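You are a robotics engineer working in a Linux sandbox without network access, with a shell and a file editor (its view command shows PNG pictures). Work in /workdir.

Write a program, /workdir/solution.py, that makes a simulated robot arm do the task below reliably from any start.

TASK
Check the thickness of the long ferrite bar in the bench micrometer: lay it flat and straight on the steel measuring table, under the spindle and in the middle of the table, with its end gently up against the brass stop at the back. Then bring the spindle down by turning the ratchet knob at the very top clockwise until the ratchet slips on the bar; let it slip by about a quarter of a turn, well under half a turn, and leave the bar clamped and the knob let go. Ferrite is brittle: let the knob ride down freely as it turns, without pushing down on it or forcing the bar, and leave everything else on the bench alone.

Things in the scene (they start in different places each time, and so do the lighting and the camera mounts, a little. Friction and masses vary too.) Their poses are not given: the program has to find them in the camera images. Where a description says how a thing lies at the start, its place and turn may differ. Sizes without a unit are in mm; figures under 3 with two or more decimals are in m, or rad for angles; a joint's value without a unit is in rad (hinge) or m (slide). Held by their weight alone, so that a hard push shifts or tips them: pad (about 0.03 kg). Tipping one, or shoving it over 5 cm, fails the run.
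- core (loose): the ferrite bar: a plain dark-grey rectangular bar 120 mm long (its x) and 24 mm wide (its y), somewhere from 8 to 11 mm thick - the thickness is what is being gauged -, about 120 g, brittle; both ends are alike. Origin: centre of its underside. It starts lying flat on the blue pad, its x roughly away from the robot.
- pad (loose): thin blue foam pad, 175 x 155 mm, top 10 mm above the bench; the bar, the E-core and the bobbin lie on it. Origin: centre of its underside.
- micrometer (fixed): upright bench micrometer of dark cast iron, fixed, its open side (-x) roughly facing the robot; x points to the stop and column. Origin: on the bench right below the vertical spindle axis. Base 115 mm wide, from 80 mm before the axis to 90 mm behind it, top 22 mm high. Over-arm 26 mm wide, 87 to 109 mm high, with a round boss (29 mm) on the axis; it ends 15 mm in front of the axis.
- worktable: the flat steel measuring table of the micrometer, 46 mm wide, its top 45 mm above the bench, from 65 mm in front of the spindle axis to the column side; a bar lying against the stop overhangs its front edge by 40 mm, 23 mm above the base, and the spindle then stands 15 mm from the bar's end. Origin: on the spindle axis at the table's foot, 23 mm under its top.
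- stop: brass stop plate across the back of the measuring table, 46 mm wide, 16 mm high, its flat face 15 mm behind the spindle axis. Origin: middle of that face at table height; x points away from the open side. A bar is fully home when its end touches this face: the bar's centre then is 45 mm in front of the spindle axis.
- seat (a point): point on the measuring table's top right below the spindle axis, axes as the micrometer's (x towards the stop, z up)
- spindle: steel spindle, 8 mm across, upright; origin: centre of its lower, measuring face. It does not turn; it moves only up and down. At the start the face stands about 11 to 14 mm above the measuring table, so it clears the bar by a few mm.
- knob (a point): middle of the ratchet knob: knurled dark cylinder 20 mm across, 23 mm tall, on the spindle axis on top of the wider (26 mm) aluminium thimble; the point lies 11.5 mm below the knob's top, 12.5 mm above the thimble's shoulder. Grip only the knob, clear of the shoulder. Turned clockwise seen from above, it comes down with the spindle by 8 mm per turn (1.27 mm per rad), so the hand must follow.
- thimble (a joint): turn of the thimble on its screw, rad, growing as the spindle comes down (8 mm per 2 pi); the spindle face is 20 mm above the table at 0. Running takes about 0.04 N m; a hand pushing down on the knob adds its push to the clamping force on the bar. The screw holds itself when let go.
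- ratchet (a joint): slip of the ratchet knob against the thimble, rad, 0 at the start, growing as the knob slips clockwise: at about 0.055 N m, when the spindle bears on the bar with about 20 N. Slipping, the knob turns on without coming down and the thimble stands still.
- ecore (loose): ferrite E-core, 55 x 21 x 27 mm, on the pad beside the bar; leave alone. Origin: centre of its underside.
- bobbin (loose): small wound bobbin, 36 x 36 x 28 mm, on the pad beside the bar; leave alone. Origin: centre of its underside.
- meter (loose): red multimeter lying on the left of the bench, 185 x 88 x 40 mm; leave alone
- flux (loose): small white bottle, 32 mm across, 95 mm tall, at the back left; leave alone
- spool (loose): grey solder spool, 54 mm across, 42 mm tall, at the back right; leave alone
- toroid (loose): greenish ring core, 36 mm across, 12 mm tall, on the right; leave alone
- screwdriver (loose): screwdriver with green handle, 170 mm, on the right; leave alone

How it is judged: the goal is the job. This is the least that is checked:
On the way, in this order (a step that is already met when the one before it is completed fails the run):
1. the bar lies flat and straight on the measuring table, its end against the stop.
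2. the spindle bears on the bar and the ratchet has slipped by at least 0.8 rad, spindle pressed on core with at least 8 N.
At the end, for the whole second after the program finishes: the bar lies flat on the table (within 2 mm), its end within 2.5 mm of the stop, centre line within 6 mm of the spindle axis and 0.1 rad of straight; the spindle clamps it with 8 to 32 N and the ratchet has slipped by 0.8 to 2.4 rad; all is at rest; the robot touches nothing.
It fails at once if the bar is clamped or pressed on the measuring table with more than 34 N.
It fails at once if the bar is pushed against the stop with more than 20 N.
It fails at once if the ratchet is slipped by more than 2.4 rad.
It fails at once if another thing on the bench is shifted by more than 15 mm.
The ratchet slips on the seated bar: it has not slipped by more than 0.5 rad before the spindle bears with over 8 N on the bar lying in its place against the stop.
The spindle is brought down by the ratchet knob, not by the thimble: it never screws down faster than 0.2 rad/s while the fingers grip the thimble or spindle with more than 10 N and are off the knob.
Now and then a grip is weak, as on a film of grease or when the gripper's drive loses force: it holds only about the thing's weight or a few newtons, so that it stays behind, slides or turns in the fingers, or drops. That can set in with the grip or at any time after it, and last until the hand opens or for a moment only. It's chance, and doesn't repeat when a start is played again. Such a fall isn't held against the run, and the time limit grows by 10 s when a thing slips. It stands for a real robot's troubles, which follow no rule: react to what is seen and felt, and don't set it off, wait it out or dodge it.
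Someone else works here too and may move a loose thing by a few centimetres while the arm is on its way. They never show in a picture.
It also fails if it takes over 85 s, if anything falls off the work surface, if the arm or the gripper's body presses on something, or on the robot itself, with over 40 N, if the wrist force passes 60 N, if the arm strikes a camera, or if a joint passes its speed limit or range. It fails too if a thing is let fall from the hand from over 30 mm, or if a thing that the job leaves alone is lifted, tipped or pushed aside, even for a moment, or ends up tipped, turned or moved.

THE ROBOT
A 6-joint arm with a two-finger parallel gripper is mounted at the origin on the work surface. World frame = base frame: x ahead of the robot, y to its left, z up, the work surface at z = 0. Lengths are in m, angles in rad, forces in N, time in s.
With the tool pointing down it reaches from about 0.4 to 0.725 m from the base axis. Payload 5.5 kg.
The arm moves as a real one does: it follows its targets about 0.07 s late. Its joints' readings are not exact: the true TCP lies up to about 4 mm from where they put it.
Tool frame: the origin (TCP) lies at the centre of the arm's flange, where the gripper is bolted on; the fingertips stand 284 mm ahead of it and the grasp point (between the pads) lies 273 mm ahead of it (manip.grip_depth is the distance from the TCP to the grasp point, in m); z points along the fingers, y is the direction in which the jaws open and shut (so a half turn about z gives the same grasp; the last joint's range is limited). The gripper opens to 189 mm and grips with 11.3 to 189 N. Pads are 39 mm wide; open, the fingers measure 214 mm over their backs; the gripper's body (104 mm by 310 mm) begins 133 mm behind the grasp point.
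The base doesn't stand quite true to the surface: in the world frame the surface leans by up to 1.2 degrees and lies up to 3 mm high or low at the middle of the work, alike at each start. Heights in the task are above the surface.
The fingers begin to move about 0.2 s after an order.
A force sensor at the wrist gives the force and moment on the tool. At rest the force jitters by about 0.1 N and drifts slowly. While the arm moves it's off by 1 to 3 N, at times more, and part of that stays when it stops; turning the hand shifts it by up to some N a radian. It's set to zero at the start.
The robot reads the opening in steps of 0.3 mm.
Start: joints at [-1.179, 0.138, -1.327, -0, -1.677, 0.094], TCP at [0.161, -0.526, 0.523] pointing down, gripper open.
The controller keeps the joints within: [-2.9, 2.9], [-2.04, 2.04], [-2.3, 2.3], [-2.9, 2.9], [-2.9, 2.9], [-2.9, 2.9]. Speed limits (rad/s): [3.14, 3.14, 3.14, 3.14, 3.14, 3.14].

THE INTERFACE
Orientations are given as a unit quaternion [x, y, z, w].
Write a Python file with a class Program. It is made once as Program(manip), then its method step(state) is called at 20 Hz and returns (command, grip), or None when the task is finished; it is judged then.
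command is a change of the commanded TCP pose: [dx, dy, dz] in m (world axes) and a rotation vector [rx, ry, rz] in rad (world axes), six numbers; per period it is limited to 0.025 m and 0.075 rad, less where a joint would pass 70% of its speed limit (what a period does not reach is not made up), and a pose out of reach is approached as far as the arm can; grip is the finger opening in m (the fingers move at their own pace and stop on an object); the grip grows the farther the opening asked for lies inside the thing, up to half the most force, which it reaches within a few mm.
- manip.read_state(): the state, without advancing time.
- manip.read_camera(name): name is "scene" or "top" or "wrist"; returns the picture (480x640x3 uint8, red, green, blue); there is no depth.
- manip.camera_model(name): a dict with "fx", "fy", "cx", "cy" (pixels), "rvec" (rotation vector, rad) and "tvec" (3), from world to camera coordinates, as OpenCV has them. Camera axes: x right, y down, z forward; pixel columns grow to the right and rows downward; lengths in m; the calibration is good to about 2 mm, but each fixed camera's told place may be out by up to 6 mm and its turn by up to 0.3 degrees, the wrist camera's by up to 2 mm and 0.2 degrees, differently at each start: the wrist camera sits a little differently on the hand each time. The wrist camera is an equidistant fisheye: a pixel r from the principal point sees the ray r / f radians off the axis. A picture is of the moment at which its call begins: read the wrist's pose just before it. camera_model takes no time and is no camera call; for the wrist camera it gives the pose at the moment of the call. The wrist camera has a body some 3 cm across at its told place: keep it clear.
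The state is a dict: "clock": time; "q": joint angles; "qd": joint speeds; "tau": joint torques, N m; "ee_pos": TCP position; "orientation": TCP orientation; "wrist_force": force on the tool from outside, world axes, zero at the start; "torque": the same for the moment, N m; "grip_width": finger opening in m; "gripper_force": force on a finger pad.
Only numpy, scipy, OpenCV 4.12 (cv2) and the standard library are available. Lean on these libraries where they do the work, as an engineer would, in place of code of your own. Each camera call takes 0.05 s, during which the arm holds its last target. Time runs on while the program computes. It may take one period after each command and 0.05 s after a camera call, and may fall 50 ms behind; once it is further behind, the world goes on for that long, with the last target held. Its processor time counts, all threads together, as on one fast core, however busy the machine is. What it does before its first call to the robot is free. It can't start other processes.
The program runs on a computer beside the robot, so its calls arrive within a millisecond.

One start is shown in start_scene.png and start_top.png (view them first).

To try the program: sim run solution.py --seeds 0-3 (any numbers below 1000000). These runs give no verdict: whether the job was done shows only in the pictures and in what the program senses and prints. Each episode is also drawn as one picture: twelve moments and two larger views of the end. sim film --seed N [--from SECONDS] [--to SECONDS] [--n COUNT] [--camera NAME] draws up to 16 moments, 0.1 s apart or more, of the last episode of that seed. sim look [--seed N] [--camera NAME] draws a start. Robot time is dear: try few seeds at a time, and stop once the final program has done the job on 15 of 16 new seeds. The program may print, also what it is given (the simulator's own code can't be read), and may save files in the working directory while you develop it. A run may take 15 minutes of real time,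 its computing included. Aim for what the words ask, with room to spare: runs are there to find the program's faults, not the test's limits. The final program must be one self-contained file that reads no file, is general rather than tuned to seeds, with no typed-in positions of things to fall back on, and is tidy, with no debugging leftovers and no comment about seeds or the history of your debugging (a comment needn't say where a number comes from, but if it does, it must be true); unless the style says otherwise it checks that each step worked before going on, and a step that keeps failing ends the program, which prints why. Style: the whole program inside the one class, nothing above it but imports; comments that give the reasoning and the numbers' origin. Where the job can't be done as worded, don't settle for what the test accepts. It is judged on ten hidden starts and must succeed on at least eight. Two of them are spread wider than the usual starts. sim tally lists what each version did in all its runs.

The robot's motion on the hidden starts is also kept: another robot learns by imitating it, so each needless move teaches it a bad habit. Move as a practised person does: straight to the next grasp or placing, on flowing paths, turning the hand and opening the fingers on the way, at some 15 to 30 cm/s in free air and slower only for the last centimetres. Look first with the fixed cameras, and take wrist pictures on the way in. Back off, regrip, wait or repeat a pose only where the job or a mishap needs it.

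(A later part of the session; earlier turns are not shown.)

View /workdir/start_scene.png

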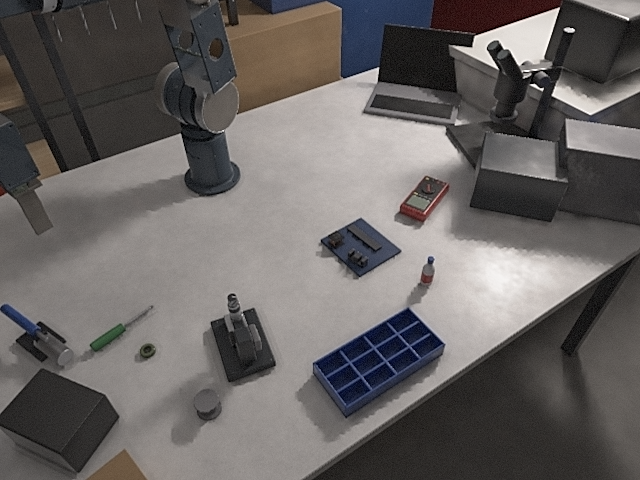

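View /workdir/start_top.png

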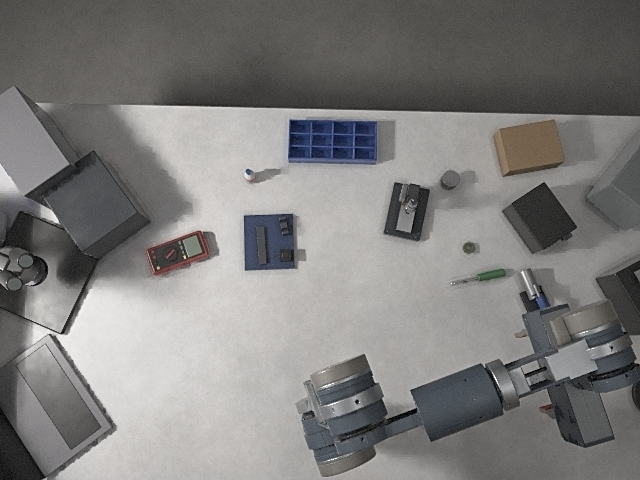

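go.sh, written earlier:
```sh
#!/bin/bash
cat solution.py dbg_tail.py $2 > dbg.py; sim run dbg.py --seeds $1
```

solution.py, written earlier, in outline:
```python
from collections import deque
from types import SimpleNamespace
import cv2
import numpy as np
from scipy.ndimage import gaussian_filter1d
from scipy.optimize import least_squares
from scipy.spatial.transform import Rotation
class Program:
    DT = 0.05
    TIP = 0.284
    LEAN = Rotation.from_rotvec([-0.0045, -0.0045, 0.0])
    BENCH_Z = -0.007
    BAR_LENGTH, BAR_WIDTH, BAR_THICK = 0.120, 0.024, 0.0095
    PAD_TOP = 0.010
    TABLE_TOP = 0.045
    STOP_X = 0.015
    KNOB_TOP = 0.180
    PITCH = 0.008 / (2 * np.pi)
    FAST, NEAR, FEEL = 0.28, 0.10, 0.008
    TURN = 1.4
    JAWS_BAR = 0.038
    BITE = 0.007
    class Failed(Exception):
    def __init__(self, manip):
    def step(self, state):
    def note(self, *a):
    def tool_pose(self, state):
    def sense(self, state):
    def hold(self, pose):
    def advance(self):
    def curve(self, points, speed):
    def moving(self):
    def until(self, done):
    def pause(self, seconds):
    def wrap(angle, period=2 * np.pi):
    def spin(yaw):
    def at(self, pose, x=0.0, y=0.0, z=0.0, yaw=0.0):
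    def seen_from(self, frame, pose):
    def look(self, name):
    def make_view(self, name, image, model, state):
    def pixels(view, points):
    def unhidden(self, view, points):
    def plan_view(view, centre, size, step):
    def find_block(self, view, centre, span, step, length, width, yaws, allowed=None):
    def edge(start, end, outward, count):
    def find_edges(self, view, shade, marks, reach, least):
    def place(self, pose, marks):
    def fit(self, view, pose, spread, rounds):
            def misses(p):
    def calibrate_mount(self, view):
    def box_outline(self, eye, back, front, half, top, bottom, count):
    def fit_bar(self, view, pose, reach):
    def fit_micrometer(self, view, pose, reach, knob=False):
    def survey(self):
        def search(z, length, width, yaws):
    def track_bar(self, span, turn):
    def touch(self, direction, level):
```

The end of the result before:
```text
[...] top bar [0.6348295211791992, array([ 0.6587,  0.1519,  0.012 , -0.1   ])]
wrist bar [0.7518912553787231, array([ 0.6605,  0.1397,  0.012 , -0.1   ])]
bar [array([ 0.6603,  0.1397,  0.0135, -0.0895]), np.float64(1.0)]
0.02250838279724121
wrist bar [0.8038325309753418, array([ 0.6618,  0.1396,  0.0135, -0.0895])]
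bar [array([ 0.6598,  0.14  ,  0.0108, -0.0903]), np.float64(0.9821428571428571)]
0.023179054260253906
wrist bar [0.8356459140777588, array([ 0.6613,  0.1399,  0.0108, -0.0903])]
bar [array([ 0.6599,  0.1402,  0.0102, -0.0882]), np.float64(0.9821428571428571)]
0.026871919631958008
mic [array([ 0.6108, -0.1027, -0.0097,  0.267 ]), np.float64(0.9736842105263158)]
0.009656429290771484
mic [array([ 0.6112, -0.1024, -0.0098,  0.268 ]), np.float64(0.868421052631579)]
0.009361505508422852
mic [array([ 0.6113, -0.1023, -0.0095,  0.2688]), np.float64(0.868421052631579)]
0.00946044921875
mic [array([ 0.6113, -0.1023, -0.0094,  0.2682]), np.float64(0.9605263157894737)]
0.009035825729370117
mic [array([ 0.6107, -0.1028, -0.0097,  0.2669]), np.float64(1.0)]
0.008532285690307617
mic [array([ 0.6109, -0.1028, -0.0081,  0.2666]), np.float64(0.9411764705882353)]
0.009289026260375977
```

```bash
cd /workdir; ./go.sh 0
```

```text
seed 0: ran (28.55 s, 0.3 s of it while the program computed)
  peaks (forces smoothed over 0.04 s; joint_speed as a share of its limit): {'wrist_N': 33.19, 'joint_speed': 0.45}
  printed:
    0.00 mount 0 [ 0.1628 -0.5262  0.2359 -1.2729] 0.7955
    0.00 top mic 0.7759 [ 0.5532  0.2439  0.011  -0.3   ]
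    0.00 top bar 0.7455 [ 0.5073 -0.0376  0.012   0.4   ]
    2.95 wrist bar 0.8305 [ 0.499  -0.0411  0.012   0.4   ]
    3.00 bar 2 [ 0.4983 -0.0412  0.0118  0.3947] 1.0
    3.55 wrist bar 0.8481 [ 0.4983 -0.0412  0.0118  0.3947]
    3.60 bar 3 [ 0.4987 -0.0416  0.012   0.3937] 0.9464
    4.45 close [ 0.4988 -0.0415  0.0054  0.3937] [ 0.4987 -0.0416  0.005   0.3937]
    5.05 closed 0.0236 36.0192
    5.05 bar 4 [ 0.5001 -0.0417  0.026   0.3947] 1.0
    6.55 mic 5 [ 0.5393  0.2429 -0.0123 -0.2834] 0.7671
    6.55 bar 5 [ 0.4401  0.195   0.0754 -0.1821] 0.0
    7.05 mic 6 [ 0.5397  0.2403 -0.0097 -0.2936] 0.9342
    7.85 feel
    8.25 touch [ 0.4733  0.2624  0.0401 -0.2936] [ 0.4708  0.2612  0.037  -0.2936]
    8.25 table [-0.07    0.0019  0.0498 -0.    ]
    9.85 feel
    10.40 touch [ 0.4967  0.2528  0.0392 -0.293 ] [ 0.4977  0.253   0.0402 -0.2936]
    10.40 stop [-0.0447 -0.0005  0.049   0.0006]
    11.45 open
    11.85 mic 8 [ 0.5396  0.2406 -0.0097 -0.2932] 0.8298
    15.05 mic 9 [ 0.541   0.24   -0.0097 -0.2936] 0.8421
    16.40 close knob
    17.25 turn
    d/r14692_4071.pkl
seed 0 drawn, picture: /workdir/pics/film_5_0.png
1 run
```

```bash
cd /workdir; cat > lg.py <<'E'
import pickle,sys,glob,numpy as np
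from solution import Program
np.set_printoptions(precision=2,suppress=True,linewidth=220,floatmode='fixed')
f=sys.argv[1]; f=sorted(glob.glob('d/r*'))[int(f)] if len(f)<4 else f
D=pickle.load(open(f,'rb')); p=Program(None)
mic=[a[1] for t,g,a in D['notes'] if g=='mic'][-1]
a,b,k=float(sys.argv[2]),float(sys.argv[3]),int(sys.argv[4])
from scipy.spatial.transform import Rotation as R
for s in [s for s in D['log'] if a<=s['clock']<=b][::k]:
    h=p.seen_from(mic,s['hand'])*[1e3,1e3,1e3,1]; m=p.seen_from(mic,s['aim'])*[1e3,1e3,1e3,1]
    print(f"{s['clock']:.2f}",h,m,'F',s['force']@p.spin(mic[3]),'T',(s['torque']@p.spin(mic[3])*1000).round().astype(int),f"w {s['grip_width']*1e3:.1f} {s['gripper_force']:.1f}")
E
cat > pv.py <<'E'
import pickle,sys,glob,numpy as np,cv2
from solution import Program
f=sys.argv[1]; f=sorted(glob.glob('d/r*'))[int(f)] if len(f)<4 else f
D=pickle.load(open(f,'rb')); p=Program(None)
x0,x1,y0,y1,k=map(int,sys.argv[3].split(',')) if len(sys.argv)>3 else (200,400,60,360,2)
V=[]
for i in eval(sys.argv[2]):
    if i>=len(D['pics']): continue
    n,im,c,st,mo=D['pics'][i]; p.mount=mo; view=p.make_view(n,im,c,st)
    v=cv2.resize(im[y0:y1,x0:x1,::-1],None,fx=k,fy=k,interpolation=2)
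    for t,g,a in D['notes']:
        if len(a)>3 and isinstance(a[-1],list) and a[0]==i:
            for m in a[-1]:
                for u in p.pixels(view,p.place(a[1],m)[:,0]): cv2.circle(v,tuple(np.round((u-[x0,y0]+.5)*k-.5).astype(int)),1,(0,255,0),-1)
    cv2.putText(v,f"{i} {st['clock']:.2f}",(5,18),0,.6,(0,255,255),2); V.append(v)
n=max(1,1920//V[0].shape[1]); n=min(n,len(V))
while len(V)%n: V.append(V[0]*0)
cv2.imwrite('v.png',np.vstack([np.hstack(V[i:i+n]) for i in range(0,len(V),n)]))
E
python3 lg.py -1 7 11.6 1;  python3 lg.py -1 15.8 28 2; python3 pv.py -1 "range(3,15)" 190,430,100,360,2
```

View /workdir/v.png

```text
7.00 [-96.77  -0.57  63.03   0.01] [-90.25   1.41  57.36   0.01] F [-3.63  0.04 -1.58] T [131 215   5] w 23.6 35.1
7.05 [-94.34   0.50  60.49   0.01] [-88.64   1.42  56.25   0.01] F [-2.42 -1.45 -1.59] T [ 19 102   4] w 23.6 35.1
7.15 [-91.07   1.09  57.79   0.01] [-87.58   1.40  55.61   0.01] F [-3.36 -1.40 -0.83] T [-81 194  26] w 23.6 35.1
7.20 [-89.72   1.24  57.09   0.01] [-86.71   1.35  55.25   0.01] F [-2.79 -1.48 -1.21] T [-47  94  26] w 23.6 35.1
7.25 [-88.39   1.36  56.41   0.01] [-85.68   1.25  54.96   0.01] F [-2.57 -1.38 -1.96] T [-45  63  17] w 23.6 35.1
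7.30 [-87.25   1.35  55.93   0.01] [-84.23   1.09  54.61   0.01] F [-2.66 -1.57 -1.66] T [-58 108  13] w 23.6 35.1
7.35 [-86.06   1.25  55.59   0.01] [-82.35   0.89  54.16   0.01] F [-2.67 -1.40 -0.92] T [-74 154  18] w 23.6 35.1
7.40 [-84.58   1.11  55.25   0.01] [-80.22   0.66  53.63   0.01] F [-3.24 -1.56 -0.65] T [-72 167  25] w 23.6 35.1
7.45 [-82.72   0.93  54.82   0.01] [-78.11   0.43  53.08   0.00] F [-3.17 -1.29 -1.14] T [-80 142  18] w 23.6 35.1
7.50 [-80.59   0.71  54.30   0.01] [-76.30   0.24  52.54   0.00] F [-2.73 -1.66 -1.03] T [-70 107  21] w 23.6 35.1
7.55 [-78.44   0.46  53.73   0.00] [-74.93   0.09  52.03   0.00] F [-2.11 -1.35 -1.23] T [-82  72  22] w 23.6 35.1
7.60 [-76.52   0.21  53.15   0.00] [-74.04  -0.00  51.57   0.00] F [-2.18 -1.56 -1.55] T [-74  34  16] w 23.6 35.1
7.65 [-74.99   0.02  52.60   0.00] [-73.57  -0.05  51.13   0.00] F [-2.23 -1.93 -1.32] T [-70  25  27] w 23.6 35.1
7.70 [-73.94  -0.13  52.11   0.00] [-73.38  -0.07  50.72   0.00] F [-2.18 -1.56 -1.51] T [-83  25  15] w 23.6 35.1
7.75 [-73.32  -0.21  51.66   0.00] [-73.35  -0.08  50.31   0.00] F [-2.47 -1.57 -1.47] T [-73  40  15] w 23.6 35.1
7.80 [-73.03  -0.22  51.26  -0.00] [-73.35  -0.08  49.91   0.00] F [-2.37 -1.38 -1.54] T [-88 105  19] w 23.6 35.1
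7.85 [-72.83  -0.06  51.02  -0.00] [-73.35  -0.08  49.51   0.00] F [-2.49 -1.62 -1.35] T [-100   92   26] w 23.6 35.1
7.90 [-72.63   0.18  50.86   0.00] [-73.35  -0.08  49.11   0.00] F [-2.71 -1.33 -1.18] T [-77  95   9] w 23.6 35.1
7.95 [-72.43   0.44  50.72   0.00] [-73.35  -0.08  48.71   0.00] F [-2.56 -1.43 -1.20] T [-78 105  10] w 23.6 35.1
8.00 [-72.24   0.69  50.56   0.00] [-73.35  -0.08  48.31   0.00] F [-2.73 -1.58 -1.23] T [-75 117  27] w 23.6 35.1
8.05 [-72.05   0.93  50.40   0.00] [-73.35  -0.08  47.91   0.00] F [-2.62 -1.29 -1.55] T [-83 110  12] w 23.6 35.1
8.10 [-71.86   1.17  50.23   0.00] [-73.35  -0.08  47.51   0.00] F [-2.46 -1.22 -0.96] T [-77 112  18] w 23.6 35.1
8.15 [-71.68   1.41  50.06   0.00] [-73.35  -0.08  47.11   0.00] F [-2.76 -1.55 -1.11] T [-79 110  16] w 23.6 35.1
8.20 [-71.49   1.64  49.91   0.00] [-73.35  -0.08  46.71   0.00] F [-2.88 -1.83  0.90] T [-178  180   10] w 23.6 35.1
8.25 [-71.33   1.85  49.78   0.00] [-73.35  -0.08  47.21   0.00] F [-2.93 -2.38  2.62] T [-254  222   17] w 23.6 35.1
8.30 [-71.20   2.01  49.68   0.00] [-73.35  -0.08  47.21   0.00] F [-2.62 -1.82  2.14] T [-219  195   14] w 23.6 35.1
8.35 [-71.20   2.02  49.68   0.00] [-73.35  -0.08  47.21   0.00] F [-3.02 -2.15  2.31] T [-221  181   16] w 23.6 35.1
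8.40 [-71.20   2.02  49.68   0.00] [-73.35  -0.08  47.21   0.00] F [-2.87 -2.19  2.01] T [-212  192   17] w 23.6 35.1
8.45 [-71.20   2.02  49.68   0.00] [-73.35  -0.08  47.21   0.00] F [-2.89 -1.84  2.33] T [-205  187   10] w 23.6 35.1
8.50 [-71.39   1.78  49.44   0.00] [-73.35  -0.08  47.21   0.00] F [-2.15 -0.86  2.47] T [96 -7 44] w 23.6 35.1
8.55 [-71.70   1.39  49.05   0.00] [-73.35  -0.08  47.21   0.00] F [-2.41 -1.11  2.20] T [100  16  13] w 23.6 35.1
8.60 [-71.79   1.25  48.94   0.00] [-73.35  -0.08  47.21   0.00] F [-2.81 -1.16 13.05] T [-165   -1   21] w 23.9 37.2
8.65 [-71.79   1.25  48.94   0.00] [-73.35  -0.08  47.21   0.00] F [-2.67 -1.31 12.68] T [-158   14   33] w 23.9 35.5
8.70 [-71.79   1.25  48.94   0.00] [-73.35  -0.08  47.21   0.00] F [-2.70 -1.08 12.75] T [-174    4   23] w 23.9 35.2
8.75 [-71.79   1.25  48.94   0.00] [-73.35  -0.08  47.23   0.00] F [-2.90 -1.25 12.58] T [-172   15   16] w 23.9 35.1
8.80 [-71.79   1.25  48.94   0.00] [-73.35  -0.08  47.32   0.00] F [-2.74 -1.24 12.85] T [-158   19   24] w 23.9 35.1
8.85 [-71.79   1.25  48.94   0.00] [-73.34  -0.08  47.53   0.00] F [-2.71 -1.15 12.68] T [-160   10   21] w 23.9 35.1
8.90 [-71.79   1.25  48.94   0.00] [-73.26  -0.08  47.90   0.00] F [-2.96 -1.22 12.65] T [-162    9   29] w 23.9 35.1
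8.95 [-71.79   1.25  48.94   0.00] [-73.01  -0.08  48.37   0.00] F [-3.01 -1.11 12.84] T [-165    6   18] w 23.9 35.1
9.00 [-71.79   1.25  48.94   0.00] [-72.48  -0.08  48.89   0.00] F [-2.84 -1.18 12.68] T [-165   13   23] w 23.9 35.1
9.05 [-71.76   1.22  48.94   0.00] [-71.57  -0.08  49.34   0.00] F [-3.83 -1.01 13.05] T [-89 256  28] w 23.9 35.1
9.10 [-71.54   1.00  48.94   0.00] [-70.27  -0.08  49.68   0.00] F [-4.05 -0.64 13.53] T [-54 269  16] w 23.9 35.1
9.15 [-71.10   0.57  48.82   0.00] [-68.64  -0.08  49.86   0.00] F [-4.88 -0.99 37.01] T [-391  248   10] w 23.9 43.6
9.20 [-70.35   0.10  48.84   0.00] [-66.78  -0.08  49.93   0.00] F [-5.00 -1.47 31.84] T [-446  383   -4] w 23.9 36.1
9.25 [-69.15  -0.27  48.85   0.00] [-64.80  -0.08  49.94   0.00] F [-5.23 -1.68 31.37] T [-561  441    3] w 23.9 35.1
9.30 [-67.51  -0.45  48.86   0.00] [-62.80  -0.08  49.94   0.00] F [-5.00 -2.04 31.11] T [-610  468  -17] w 23.9 35.1
9.35 [-65.64  -0.51  48.87   0.00] [-60.80  -0.08  49.94   0.00] F [-4.52 -1.76 31.50] T [-626  493   -8] w 23.9 35.2
9.40 [-63.65  -0.53  48.88   0.00] [-58.81  -0.08  49.94   0.00] F [-5.00 -2.00 32.09] T [-652  517  -15] w 23.9 35.3
9.45 [-61.65  -0.55  48.89   0.00] [-56.87  -0.08  49.94   0.00] F [-4.70 -1.78 32.07] T [-663  529   -9] w 23.9 35.3
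9.50 [-59.65  -0.55  48.90   0.00] [-55.07  -0.08  49.94   0.00] F [-4.88 -1.96 31.89] T [-673  545  -26] w 23.9 35.3
9.55 [-57.70  -0.56  48.90   0.00] [-53.50  -0.08  49.94   0.00] F [-4.23 -1.83 31.74] T [-682  557   -2] w 23.9 35.3
9.60 [-55.86  -0.57  48.91   0.00] [-52.23  -0.08  49.94   0.00] F [-3.69 -2.04 32.77] T [-689  575  -18] w 23.9 35.3
9.65 [-54.24  -0.57  48.91   0.00] [-51.26  -0.08  49.94   0.00] F [-3.75 -2.32 32.34] T [-705  591   -8] w 23.9 35.3
9.70 [-52.88  -0.57  48.92   0.00] [-50.57  -0.08  49.94   0.00] F [-4.05 -1.97 32.21] T [-701  626  -23] w 23.9 35.2
9.75 [-51.82  -0.58  48.92   0.00] [-50.06  -0.08  49.94   0.00] F [-4.13 -2.30 32.15] T [-698  636  -13] w 23.9 35.2
9.80 [-51.04  -0.59  48.92   0.00] [-49.64  -0.08  49.94   0.00] F [-4.22 -1.80 32.09] T [-702  661  -13] w 23.9 35.2
9.85 [-50.46  -0.59  48.93   0.00] [-49.24  -0.08  49.94   0.00] F [-4.14 -1.85 32.40] T [-695  687  -19] w 23.9 35.1
9.90 [-50.01  -0.60  48.93   0.00] [-48.84  -0.08  49.94   0.00] F [-4.63 -1.80 31.85] T [-703  707  -11] w 23.9 35.1
9.95 [-49.61  -0.60  48.93   0.00] [-48.44  -0.08  49.94   0.00] F [-4.47 -1.87 32.22] T [-697  721    2] w 23.9 35.1
10.00 [-49.22  -0.60  48.93   0.00] [-48.04  -0.08  49.94   0.00] F [-4.35 -1.90 31.93] T [-710  737  -17] w 23.9 35.1
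10.05 [-48.83  -0.60  48.93   0.00] [-47.64  -0.08  49.94   0.00] F [-4.59 -1.91 31.86] T [-706  751  -13] w 23.9 35.1
10.10 [-48.43  -0.59  48.93   0.00] [-47.24  -0.08  49.94   0.00] F [-4.35 -2.01 32.06] T [-705  759  -15] w 23.9 35.1
10.15 [-48.04  -0.60  48.93   0.00] [-46.84  -0.08  49.94   0.00] F [-4.42 -1.66 31.82] T [-694  759  -11] w 23.9 35.1
10.20 [-47.64  -0.60  48.94   0.00] [-46.44  -0.08  49.94   0.00] F [-4.47 -1.86 31.96] T [-713  769   -5] w 23.9 35.2
10.25 [-47.24  -0.60  48.94   0.00] [-46.04  -0.08  49.94   0.00] F [-4.78 -1.98 32.15] T [-698  769  -15] w 23.9 35.1
10.30 [-46.84  -0.60  48.94   0.00] [-45.64  -0.08  49.94   0.00] F [-4.21 -2.12 32.16] T [-695  767  -11] w 23.9 35.1
10.35 [-46.44  -0.59  48.94   0.00] [-45.24  -0.08  49.94   0.00] F [-4.18 -2.15 31.74] T [-702  758  -19] w 23.9 35.1
10.40 [-46.07  -0.60  48.94   0.00] [-45.74  -0.08  49.94   0.00] F [-6.60 -1.47 32.99] T [-600 1334   -2] w 23.9 35.7
10.45 [-45.86  -0.64  48.93   0.00] [-45.74  -0.08  49.94   0.00] F [-5.44 -1.43 32.82] T [-593 1165    5] w 23.9 35.3
10.50 [-45.86  -0.64  48.94   0.00] [-45.74  -0.08  49.94   0.00] F [-5.21 -1.52 32.64] T [-660 1009   13] w 23.9 35.2
10.55 [-45.86  -0.63  48.93   0.00] [-45.74  -0.08  49.94   0.00] F [-5.17 -1.49 32.36] T [-645 1018    6] w 23.9 35.1
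10.60 [-45.86  -0.64  48.93   0.00] [-45.74  -0.08  49.94   0.00] F [-5.01 -1.50 32.57] T [-636 1015    6] w 23.9 35.1
10.65 [-45.86  -0.64  48.93   0.00] [-45.74  -0.08  49.94   0.00] F [-5.22 -1.53 32.39] T [-626 1018   13] w 23.9 35.1
10.70 [-45.86  -0.64  48.94   0.00] [-45.74  -0.08  49.94   0.00] F [-5.15 -1.54 32.26] T [-635 1016   -5] w 23.9 35.1
10.75 [-45.86  -0.64  48.93   0.00] [-45.74  -0.08  49.94   0.00] F [-5.56 -1.58 32.31] T [-651 1021    7] w 23.9 35.1
10.80 [-45.86  -0.64  48.93   0.00] [-45.74  -0.08  49.94   0.00] F [-5.30 -1.60 32.15] T [-640 1021    5] w 23.9 35.1
10.85 [-45.86  -0.64  48.93   0.00] [-45.74  -0.08  49.94   0.00] F [-5.31 -1.60 32.22] T [-642 1011   18] w 23.9 35.1
10.90 [-45.86  -0.63  48.94   0.00] [-45.74  -0.08  49.94   0.00] F [-5.23 -1.51 32.46] T [-639 1011    2] w 23.9 35.1
11.00 [-45.86  -0.64  48.93   0.00] [-45.74  -0.08  49.94   0.00] F [-5.06 -1.54 32.12] T [-641 1030    1] w 23.9 35.1
11.05 [-45.86  -0.64  48.94   0.00] [-45.74  -0.08  49.94   0.00] F [-5.26 -1.61 32.30] T [-654 1011    1] w 23.9 35.1
11.10 [-45.86  -0.64  48.93   0.00] [-45.74  -0.08  49.94   0.00] F [-5.16 -1.84 32.38] T [-649 1023   -5] w 23.9 35.1
11.15 [-45.86  -0.63  48.94   0.00] [-45.74  -0.08  49.94   0.00] F [-5.25 -1.62 32.07] T [-645 1010    3] w 23.9 35.1
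11.20 [-45.72  -0.40  49.01   0.00] [-45.74  -0.08  49.94   0.00] F [ 5.08  9.90 12.02] T [2034 -922   29] w 29.7 2.7
11.25 [-45.73  -0.26  49.01   0.00] [-45.74  -0.08  49.94   0.00] F [-4.03 17.72 14.64] T [3485  747   49] w 33.7 4.5
11.30 [-45.72  -0.27  48.93   0.00] [-45.74  -0.08  49.94   0.00] F [-5.58 17.92 22.04] T [5884 1936 -118] w 35.1 12.0
11.35 [-45.72  -0.34  48.92   0.00] [-45.74  -0.08  49.94   0.00] F [-4.92 10.64 18.14] T [4028  817   12] w 35.4 8.9
11.40 [-45.73  -0.29  48.95   0.00] [-45.74  -0.08  49.94   0.00] F [-5.52 14.02 17.77] T [4314  900   31] w 35.7 8.2
11.45 [-45.72  -0.29  48.93   0.00] [-45.75  -0.08  50.18   0.00] F [-5.36 15.75 18.16] T [4995  953   10] w 35.7 9.7
11.50 [-45.73  -0.28  48.94   0.00] [-45.78  -0.08  51.28   0.00] F [-5.63 15.73 17.22] T [4906  958   15] w 35.7 8.4
11.55 [-45.73  -0.28  48.93   0.00] [-45.88  -0.08  54.02   0.00] F [-5.24 16.16 17.90] T [4984  961    9] w 35.7 9.0
11.60 [-45.75  -0.53  49.01   0.00] [-46.05  -0.08  59.02   0.00] F [0.35 3.04 4.14] T [1008 -548   51] w 36.0 2.2
15.80 [ -0.16   0.29 174.45   3.56] [ -0.13  -0.01 168.72   3.56] F [ 3.52 -3.03 -0.27] T [-137 -108   28] w 36.0 0.0
15.90 [ -0.21   0.10 169.99   3.56] [ -0.03  -0.00 166.60   3.56] F [ 3.73 -3.22 -0.71] T [-123 -121   21] w 36.0 0.0
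16.00 [ -0.23  -0.01 167.41   3.56] [ -0.00  -0.00 166.03   3.56] F [ 3.59 -3.23 -0.23] T [-122 -126   28] w 36.0 0.0
16.10 [ -0.24  -0.04 166.58   3.56] [ -0.00  -0.00 166.00   3.56] F [ 3.83 -3.11  0.11] T [-127 -118   26] w 36.0 0.0
16.20 [ -0.23  -0.03 166.49   3.56] [ -0.00  -0.00 166.00   3.56] F [ 3.56 -3.33 -0.02] T [-119 -118   22] w 36.0 0.0
16.30 [ -0.23  -0.03 166.47   3.56] [ -0.00  -0.00 166.00   3.56] F [ 3.68 -3.36 -0.08] T [-128 -114   28] w 36.0 0.0
16.40 [ -0.24  -0.04 166.45   3.56] [ -0.00  -0.00 166.00   3.56] F [ 3.37 -3.42  0.02] T [-125 -122   34] w 36.0 0.0
16.55 [ -0.25  -0.05 166.43   3.56] [ -0.00  -0.00 166.00   3.56] F [ 3.31 -3.08  0.16] T [-126 -123   23] w 36.0 0.0
16.65 [ -0.25  -0.05 166.43   3.56] [ -0.00  -0.00 166.00   3.56] F [ 3.45 -3.26  0.14] T [-132 -126   24] w 36.0 0.0
16.75 [ -0.25  -0.06 166.43   3.56] [ -0.00  -0.00 166.00   3.56] F [ 3.31 -3.12  0.11] T [-137 -113   21] w 22.8 0.0
16.85 [ -0.49   0.55 166.37   3.56] [ -0.00  -0.00 166.00   3.56] F [1.44 0.71 4.62] T [1005  482   31] w 19.6 18.8
16.95 [ -0.49   0.55 166.37   3.56] [ -0.00  -0.00 166.00   3.56] F [1.64 0.31 4.71] T [990 479  39] w 19.6 24.5
17.05 [ -0.49   0.55 166.37   3.56] [ -0.00  -0.00 166.00   3.56] F [1.64 0.23 4.61] T [980 486  45] w 19.6 24.6
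17.15 [ -0.49   0.55 166.37   3.56] [ -0.00  -0.00 166.00   3.56] F [1.40 0.03 4.53] T [977 482  39] w 19.6 24.6
17.25 [ -0.49   0.55 166.37   3.56] [ -0.00  -0.00 166.14   3.56] F [1.15 0.40 4.60] T [979 487  40] w 19.6 24.6
17.40 [ -0.49   0.55 166.37   3.56] [ -0.00  -0.00 166.40   3.55] F [1.34 0.22 4.78] T [974 481  34] w 19.6 24.6
17.50 [ -0.49   0.55 166.37   3.55] [ -0.00  -0.00 166.62   3.52] F [1.43 0.27 4.20] T [962 482  75] w 19.6 24.6
17.60 [ -0.49   0.55 166.37   3.52] [ -0.00  -0.00 166.69   3.46] F [1.48 0.25 1.75] T [954 463  78] w 19.6 24.6
17.70 [ -0.50   0.54 166.35   3.47] [ -0.00  -0.00 166.61   3.39] F [ 1.04 -0.22 -0.30] T [956 440  74] w 19.6 24.6
17.80 [ -0.51   0.54 166.33   3.40] [ -0.00  -0.00 166.37   3.32] F [ 1.96 -0.11 -3.18] T [933 390  64] w 19.6 24.5
17.95 [ -0.52   0.54 166.31   3.32] [ -0.00  -0.00 165.87   3.25] F [ 1.57  0.18 -7.51] T [906 348 113] w 19.6 24.5
18.05 [ -0.62   0.42 166.14   3.26] [ -0.00  -0.00 165.40   3.18] F [ 2.66  0.36 -3.63] T [1274   76   86] w 19.6 24.6
18.15 [ -0.54   0.50 165.97   3.19] [ -0.00  -0.00 165.31   3.11] F [ 1.48 -0.89  0.61] T [983 284  72] w 19.6 24.6
18.25 [ -0.54   0.50 165.89   3.12] [ -0.00  -0.00 165.24   3.04] F [ 1.17 -1.84  0.32] T [936 304  72] w 19.6 24.6
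18.35 [ -0.54   0.50 165.81   3.05] [ -0.00  -0.00 165.19   2.97] F [ 2.00 -1.29  0.72] T [906 299  88] w 19.6 24.6
18.45 [ -0.54   0.50 165.72   2.98] [ -0.00  -0.00 165.11   2.90] F [ 1.14 -1.61  0.03] T [890 281  73] w 19.6 24.5
18.60 [ -0.54   0.50 165.62   2.90] [ -0.00  -0.00 165.03   2.83] F [ 0.70 -1.50  0.20] T [866 289 112] w 19.6 24.5
18.70 [ -0.54   0.50 165.54   2.84] [ -0.00  -0.00 164.92   2.76] F [ 1.69 -1.99  0.01] T [844 308  88] w 19.6 24.5
18.80 [ -0.54   0.50 165.45   2.77] [ -0.00  -0.00 164.87   2.69] F [ 0.78 -1.50  0.59] T [799 334  88] w 19.6 24.5
18.90 [ -0.54   0.50 165.36   2.70] [ -0.00  -0.00 164.78   2.62] F [ 1.12 -2.22 -0.04] T [788 323  96] w 19.6 24.5
19.00 [ -0.54   0.50 165.27   2.63] [ -0.00  -0.00 164.69   2.55] F [ 0.63 -3.47  0.12] T [746 346  95] w 19.6 24.5
19.10 [ -0.54   0.50 165.18   2.56] [ -0.00  -0.00 164.63   2.48] F [ 0.46 -2.94  0.55] T [718 368  98] w 19.6 24.5
19.25 [ -0.54   0.50 165.08   2.48] [ -0.00  -0.00 164.57   2.41] F [-0.47 -3.00  0.32] T [703 387 124] w 19.6 24.5
19.35 [ -0.54   0.50 165.01   2.42] [ -0.00  -0.00 164.46   2.34] F [ 0.00 -3.40 -0.76] T [699 403  94] w 19.6 24.5
19.45 [ -0.54   0.51 164.91   2.35] [ -0.00  -0.00 164.38   2.27] F [-0.93 -2.89  0.83] T [661 433  92] w 19.6 24.5
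19.55 [ -0.53   0.51 164.82   2.28] [ -0.00  -0.00 164.32   2.20] F [-0.47 -3.44  0.08] T [645 447  85] w 19.6 24.5
19.65 [ -0.54   0.51 164.73   2.21] [ -0.00  -0.00 164.25   2.13] F [-0.93 -2.89  0.61] T [640 472  89] w 19.6 24.5
19.75 [ -0.54   0.51 164.64   2.14] [ -0.00  -0.00 164.18   2.06] F [-1.48 -3.82  0.52] T [627 489 103] w 19.6 24.5
19.90 [ -0.54   0.51 164.54   2.06] [ -0.00  -0.00 164.11   1.99] F [-2.09 -3.86  0.45] T [630 514 135] w 19.6 24.5
20.00 [ -0.54   0.51 164.47   2.00] [ -0.00  -0.00 164.04   1.92] F [-1.34 -3.24 -0.00] T [620 515 104] w 19.6 24.5
20.10 [ -0.54   0.51 164.38   1.93] [ -0.00  -0.00 163.94   1.85] F [-1.38 -3.99  0.15] T [611 533 102] w 19.6 24.5
20.20 [ -0.54   0.51 164.29   1.86] [ -0.00  -0.00 163.91   1.78] F [-2.03 -3.86  0.80] T [589 570  97] w 19.6 24.5
20.30 [ -0.54   0.51 164.21   1.79] [ -0.00  -0.00 163.83   1.71] F [-2.34 -3.21  0.15] T [603 565  93] w 19.6 24.5
20.40 [ -0.54   0.51 164.12   1.72] [ -0.00  -0.00 163.75   1.64] F [-2.69 -3.39  0.32] T [599 575 107] w 19.6 24.5
20.55 [ -0.54   0.51 164.01   1.64] [ -0.01  -0.00 163.66   1.57] F [-2.88 -3.46  0.03] T [600 606 127] w 19.6 24.5
20.65 [ -0.54   0.52 163.93   1.58] [ -0.01  -0.00 163.59   1.50] F [-2.72 -3.37  0.24] T [595 611 106] w 19.6 24.5
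20.75 [ -0.54   0.52 163.84   1.51] [ -0.04  -0.01 163.49   1.43] F [-3.81 -3.36 -0.02] T [591 642  99] w 19.6 24.5
20.85 [ -0.54   0.51 163.73   1.44] [ -0.08  -0.02 163.49   1.36] F [-3.34 -3.34  1.92] T [585 635  94] w 19.6 24.5
20.95 [ -0.55   0.50 163.66   1.37] [ -0.13  -0.04 163.45   1.29] F [-3.92 -3.15  1.18] T [626 621  90] w 19.6 24.5
21.05 [ -0.57   0.49 163.56   1.30] [ -0.19  -0.06 163.45   1.22] F [-3.96 -2.70  1.39] T [662 590  90] w 19.6 24.5
21.20 [ -0.58   0.47 163.46   1.22] [ -0.21  -0.06 163.46   1.15] F [-3.54 -2.20  1.76] T [707 548 118] w 19.6 24.5
21.30 [ -0.60   0.45 163.40   1.16] [ -0.23  -0.07 163.40   1.08] F [-4.11 -1.17 -0.04] T [749 515  98] w 19.6 24.5
21.40 [ -0.61   0.44 163.31   1.09] [ -0.26  -0.08 163.34   1.01] F [-3.83 -0.96  0.41] T [781 485  92] w 19.6 24.5
21.50 [ -0.62   0.44 163.21   1.02] [ -0.29  -0.09 163.28   0.94] F [-3.98 -1.36  0.23] T [787 479  84] w 19.6 24.5
21.60 [ -0.63   0.43 163.12   0.95] [ -0.33  -0.10 163.25   0.87] F [-3.67 -0.87  1.26] T [823 468  80] w 19.6 24.5
21.70 [ -0.64   0.41 163.03   0.88] [ -0.37  -0.11 163.23   0.80] F [-4.22 -1.22  0.97] T [864 455  87] w 19.6 24.5
21.85 [ -0.66   0.39 162.93   0.80] [ -0.38  -0.12 163.21   0.73] F [-3.21 -0.25  1.48] T [925 428 109] w 19.6 24.4
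21.95 [ -0.68   0.38 162.87   0.74] [ -0.40  -0.12 163.15   0.66] F [-3.86  0.17  0.14] T [949 406  82] w 19.6 24.4
22.05 [ -0.69   0.37 162.79   0.67] [ -0.42  -0.13 163.07   0.59] F [-4.02  0.08  0.04] T [998 387  78] w 19.6 24.4
22.15 [ -0.70   0.37 162.70   0.60] [ -0.42  -0.13 162.99   0.52] F [-4.03  0.60 -0.65] T [1026  387   74] w 19.6 24.4
22.25 [ -0.70   0.36 162.60   0.53] [ -0.44  -0.13 162.88   0.45] F [-4.43  0.39  0.11] T [1051  393   76] w 19.6 24.4
22.35 [ -0.70   0.36 162.51   0.46] [ -0.46  -0.08 162.79   0.38] F [-4.37  1.65 -0.05] T [1068  408   73] w 19.6 24.4
22.50 [ -0.71   0.36 162.42   0.38] [ -0.48  -0.04 162.69   0.31] F [-4.11  1.32 -0.16] T [1094  412  105] w 19.6 24.4
22.60 [ -0.71   0.36 162.35   0.32] [ -0.51   0.00 162.57   0.24] F [-4.78  1.49 -0.19] T [1099  411   74] w 19.6 24.4
22.70 [ -0.71   0.36 162.25   0.25] [ -0.53   0.06 162.47   0.17] F [-4.11  2.03 -0.09] T [1115  418   74] w 19.6 24.4
22.80 [ -0.70   0.37 162.21   0.18] [ -0.56   0.14 162.37   0.10] F [-4.12  2.12 -0.58] T [1117  446   68] w 19.6 24.4
22.90 [ -0.69   0.38 162.16   0.11] [ -0.59   0.24 162.25   0.03] F [-4.18  2.56 -0.31] T [1103  473   89] w 19.6 24.4
23.00 [ -0.68   0.39 162.12   0.04] [ -0.63   0.33 162.15  -0.04] F [-4.63  1.87 -0.07] T [1049  509   80] w 19.6 24.4
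23.15 [ -0.67   0.41 162.11  -0.04] [ -0.67   0.41 162.12  -0.11] F [-4.14  2.57  0.60] T [1027  562  117] w 19.6 24.4
23.25 [ -0.66   0.41 162.11  -0.10] [ -0.71   0.51 162.07  -0.18] F [-4.04  2.47  0.67] T [1041  573   90] w 19.6 24.4
23.35 [ -0.66   0.41 162.11  -0.17] [ -0.75   0.63 162.02  -0.25] F [-3.73  3.01  0.49] T [1043  583   79] w 19.6 24.4
23.45 [ -0.66   0.42 162.11  -0.24] [ -0.78   0.74 161.98  -0.32] F [-4.19  2.74  0.69] T [1048  583   82] w 19.6 24.5
23.55 [ -0.66   0.41 162.10  -0.31] [ -0.83   0.90 161.91  -0.39] F [-3.25  3.43  0.53] T [1072  585   79] w 19.6 24.5
23.65 [ -0.66   0.41 162.11  -0.38] [ -0.86   1.02 161.84  -0.46] F [-3.81  2.74  0.01] T [1078  586   80] w 19.6 24.5
23.80 [ -0.66   0.41 162.10  -0.46] [ -0.91   1.17 161.79  -0.53] F [-2.95  3.89  0.40] T [1106  590  108] w 19.6 24.5
23.90 [ -0.66   0.42 162.10  -0.52] [ -0.96   1.33 161.73  -0.60] F [-2.88  3.94  0.42] T [1128  593   72] w 19.6 24.5
24.00 [ -0.66   0.41 162.10  -0.59] [ -1.00   1.47 161.67  -0.67] F [-3.27  3.44  0.44] T [1140  586   71] w 19.6 24.5
24.10 [ -0.67   0.40 162.01  -0.66] [ -1.06   1.65 161.76  -0.74] F [-2.87  4.34  5.55] T [1211  562   66] w 19.6 24.5
24.20 [ -0.67   0.40 161.95  -0.73] [ -1.11   1.83 162.13  -0.81] F [-2.33  4.24  8.10] T [1249  539   71] w 19.6 24.5
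24.30 [ -0.67   0.40 161.92  -0.80] [ -1.16   2.00 162.60  -0.88] F [-1.82  4.38  9.38] T [1282  516   67] w 19.6 24.5
24.45 [ -0.67   0.39 161.89  -0.89] [ -1.21   2.16 163.11  -0.95] F [-2.20  4.01 11.13] T [1321  496  100] w 19.6 24.5
24.55 [ -0.68   0.39 161.85  -0.95] [ -1.26   2.32 163.62  -1.02] F [-1.44  4.57 12.49] T [1357  493   75] w 19.6 24.5
24.65 [ -0.72   0.43 161.82  -1.02] [ -1.31   2.49 164.13  -1.09] F [-1.78  4.45 13.93] T [1258  375   61] w 19.6 24.5
24.75 [ -0.83   0.56 161.80  -1.09] [ -1.34   2.58 164.64  -1.16] F [-0.41  2.90 14.97] T [984  44  67] w 19.6 24.5
24.85 [ -0.96   0.52 161.79  -1.16] [ -1.36   2.66 165.15  -1.23] F [ 1.95  3.82 14.97] T [1133 -402   62] w 19.6 24.5
24.95 [ -1.05   0.48 161.89  -1.23] [ -1.39   2.76 165.63  -1.30] F [3.20 4.45 8.83] T [1262 -783   65] w 19.6 24.5
25.10 [ -1.14   0.45 161.95  -1.31] [ -1.41   2.82 165.93  -1.37] F [4.21 4.49 5.60] T [ 1380 -1139   102] w 19.6 24.5
25.20 [ -1.19   0.44 162.00  -1.36] [ -1.42   2.87 166.10  -1.41] F [5.42 4.46 3.56] T [ 1407 -1338    58] w 19.6 24.5
25.30 [ -1.22   0.43 162.02  -1.41] [ -1.43   2.89 166.21  -1.43] F [5.76 4.35 2.04] T [ 1430 -1458    48] w 19.6 24.5
25.40 [ -1.24   0.42 162.04  -1.43] [ -1.45   2.94 166.28  -1.44] F [6.01 4.62 0.90] T [ 1432 -1557    51] w 19.6 24.5
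25.50 [ -1.26   0.44 162.05  -1.44] [ -1.45   2.94 166.28  -1.44] F [6.23 4.81 0.53] T [ 1400 -1613    58] w 19.6 24.5
25.60 [ -1.26   0.44 162.05  -1.44] [ -1.45   2.94 166.28  -1.44] F [6.28 4.39 0.60] T [ 1396 -1617    56] w 19.6 24.5
25.70 [ -1.26   0.44 162.04  -1.44] [ -1.45   2.94 166.28  -1.44] F [6.25 4.50 0.85] T [ 1412 -1617    60] w 19.6 24.5
25.80 [ -1.26   0.44 162.04  -1.44] [ -1.45   2.94 166.28  -1.44] F [6.08 4.45 0.60] T [ 1398 -1621    56] w 19.6 24.5
25.90 [ -1.26   0.44 162.04  -1.44] [ -1.45   2.94 166.28  -1.44] F [6.20 4.76 0.77] T [ 1397 -1628    59] w 19.6 24.5
26.00 [ -1.78  -0.11 162.03  -1.44] [ -1.45   2.94 166.28  -1.44] F [ 1.08 -0.46  0.06] T [-50 -75  15] w 26.2 0.0
26.10 [ -2.52  -0.14 162.75  -1.44] [ -1.45   2.94 166.28  -1.44] F [ 1.43 -0.39  0.48] T [-23 -41   4] w 34.8 0.0
26.20 [ -2.27   1.25 164.24  -1.44] [ -1.45   2.94 166.28  -1.44] F [ 1.21 -0.40 -0.26] T [ -1 -59  -7] w 35.7 0.0
26.35 [ -2.23   2.59 165.60  -1.44] [ -1.46   2.98 166.82  -1.44] F [ 1.55 -0.20  0.01] T [ -6 -47   2] w 36.0 0.0
26.45 [ -2.30   3.05 166.51  -1.44] [ -1.56   3.17 169.90  -1.44] F [ 1.44 -0.31 -0.73] T [-21 -40  -4] w 36.0 0.0
26.55 [ -2.46   3.40 169.41  -1.44] [ -1.77   3.61 176.79  -1.44] F [ 1.51 -0.17 -1.61] T [-27 -47   4] w 36.0 0.0
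26.65 [ -2.67   3.87 175.86  -1.44] [ -2.06   4.20 186.23  -1.44] F [ 1.35  0.26 -0.91] T [-38 -39   2] w 36.0 0.0
26.75 [ -2.52   4.23 185.29  -1.44] [ -2.37   4.83 196.15  -1.44] F [ 1.59 -0.94 -0.54] T [-37 -76  -4] w 36.0 0.0
26.85 [ -2.52   4.83 195.68  -1.44] [ -2.64   5.38 204.94  -1.44] F [ 0.18 -0.32  0.54] T [-12 -57   0] w 36.0 0.0
26.95 [ -2.68   5.38 204.68  -1.44] [ -2.82   5.74 210.60  -1.44] F [ 1.19 -0.16  0.76] T [-13 -30  -7] w 36.0 0.0
27.05 [ -2.80   5.73 210.72  -1.44] [ -2.88   5.87 212.68  -1.44] F [ 1.23 -0.34  1.31] T [  3 -41   0] w 36.0 0.0
27.15 [ -2.87   5.84 213.14  -1.44] [ -2.89   5.89 212.93  -1.44] F [ 1.60 -0.12  0.65] T [ -1 -52  10] w 36.0 0.0
```

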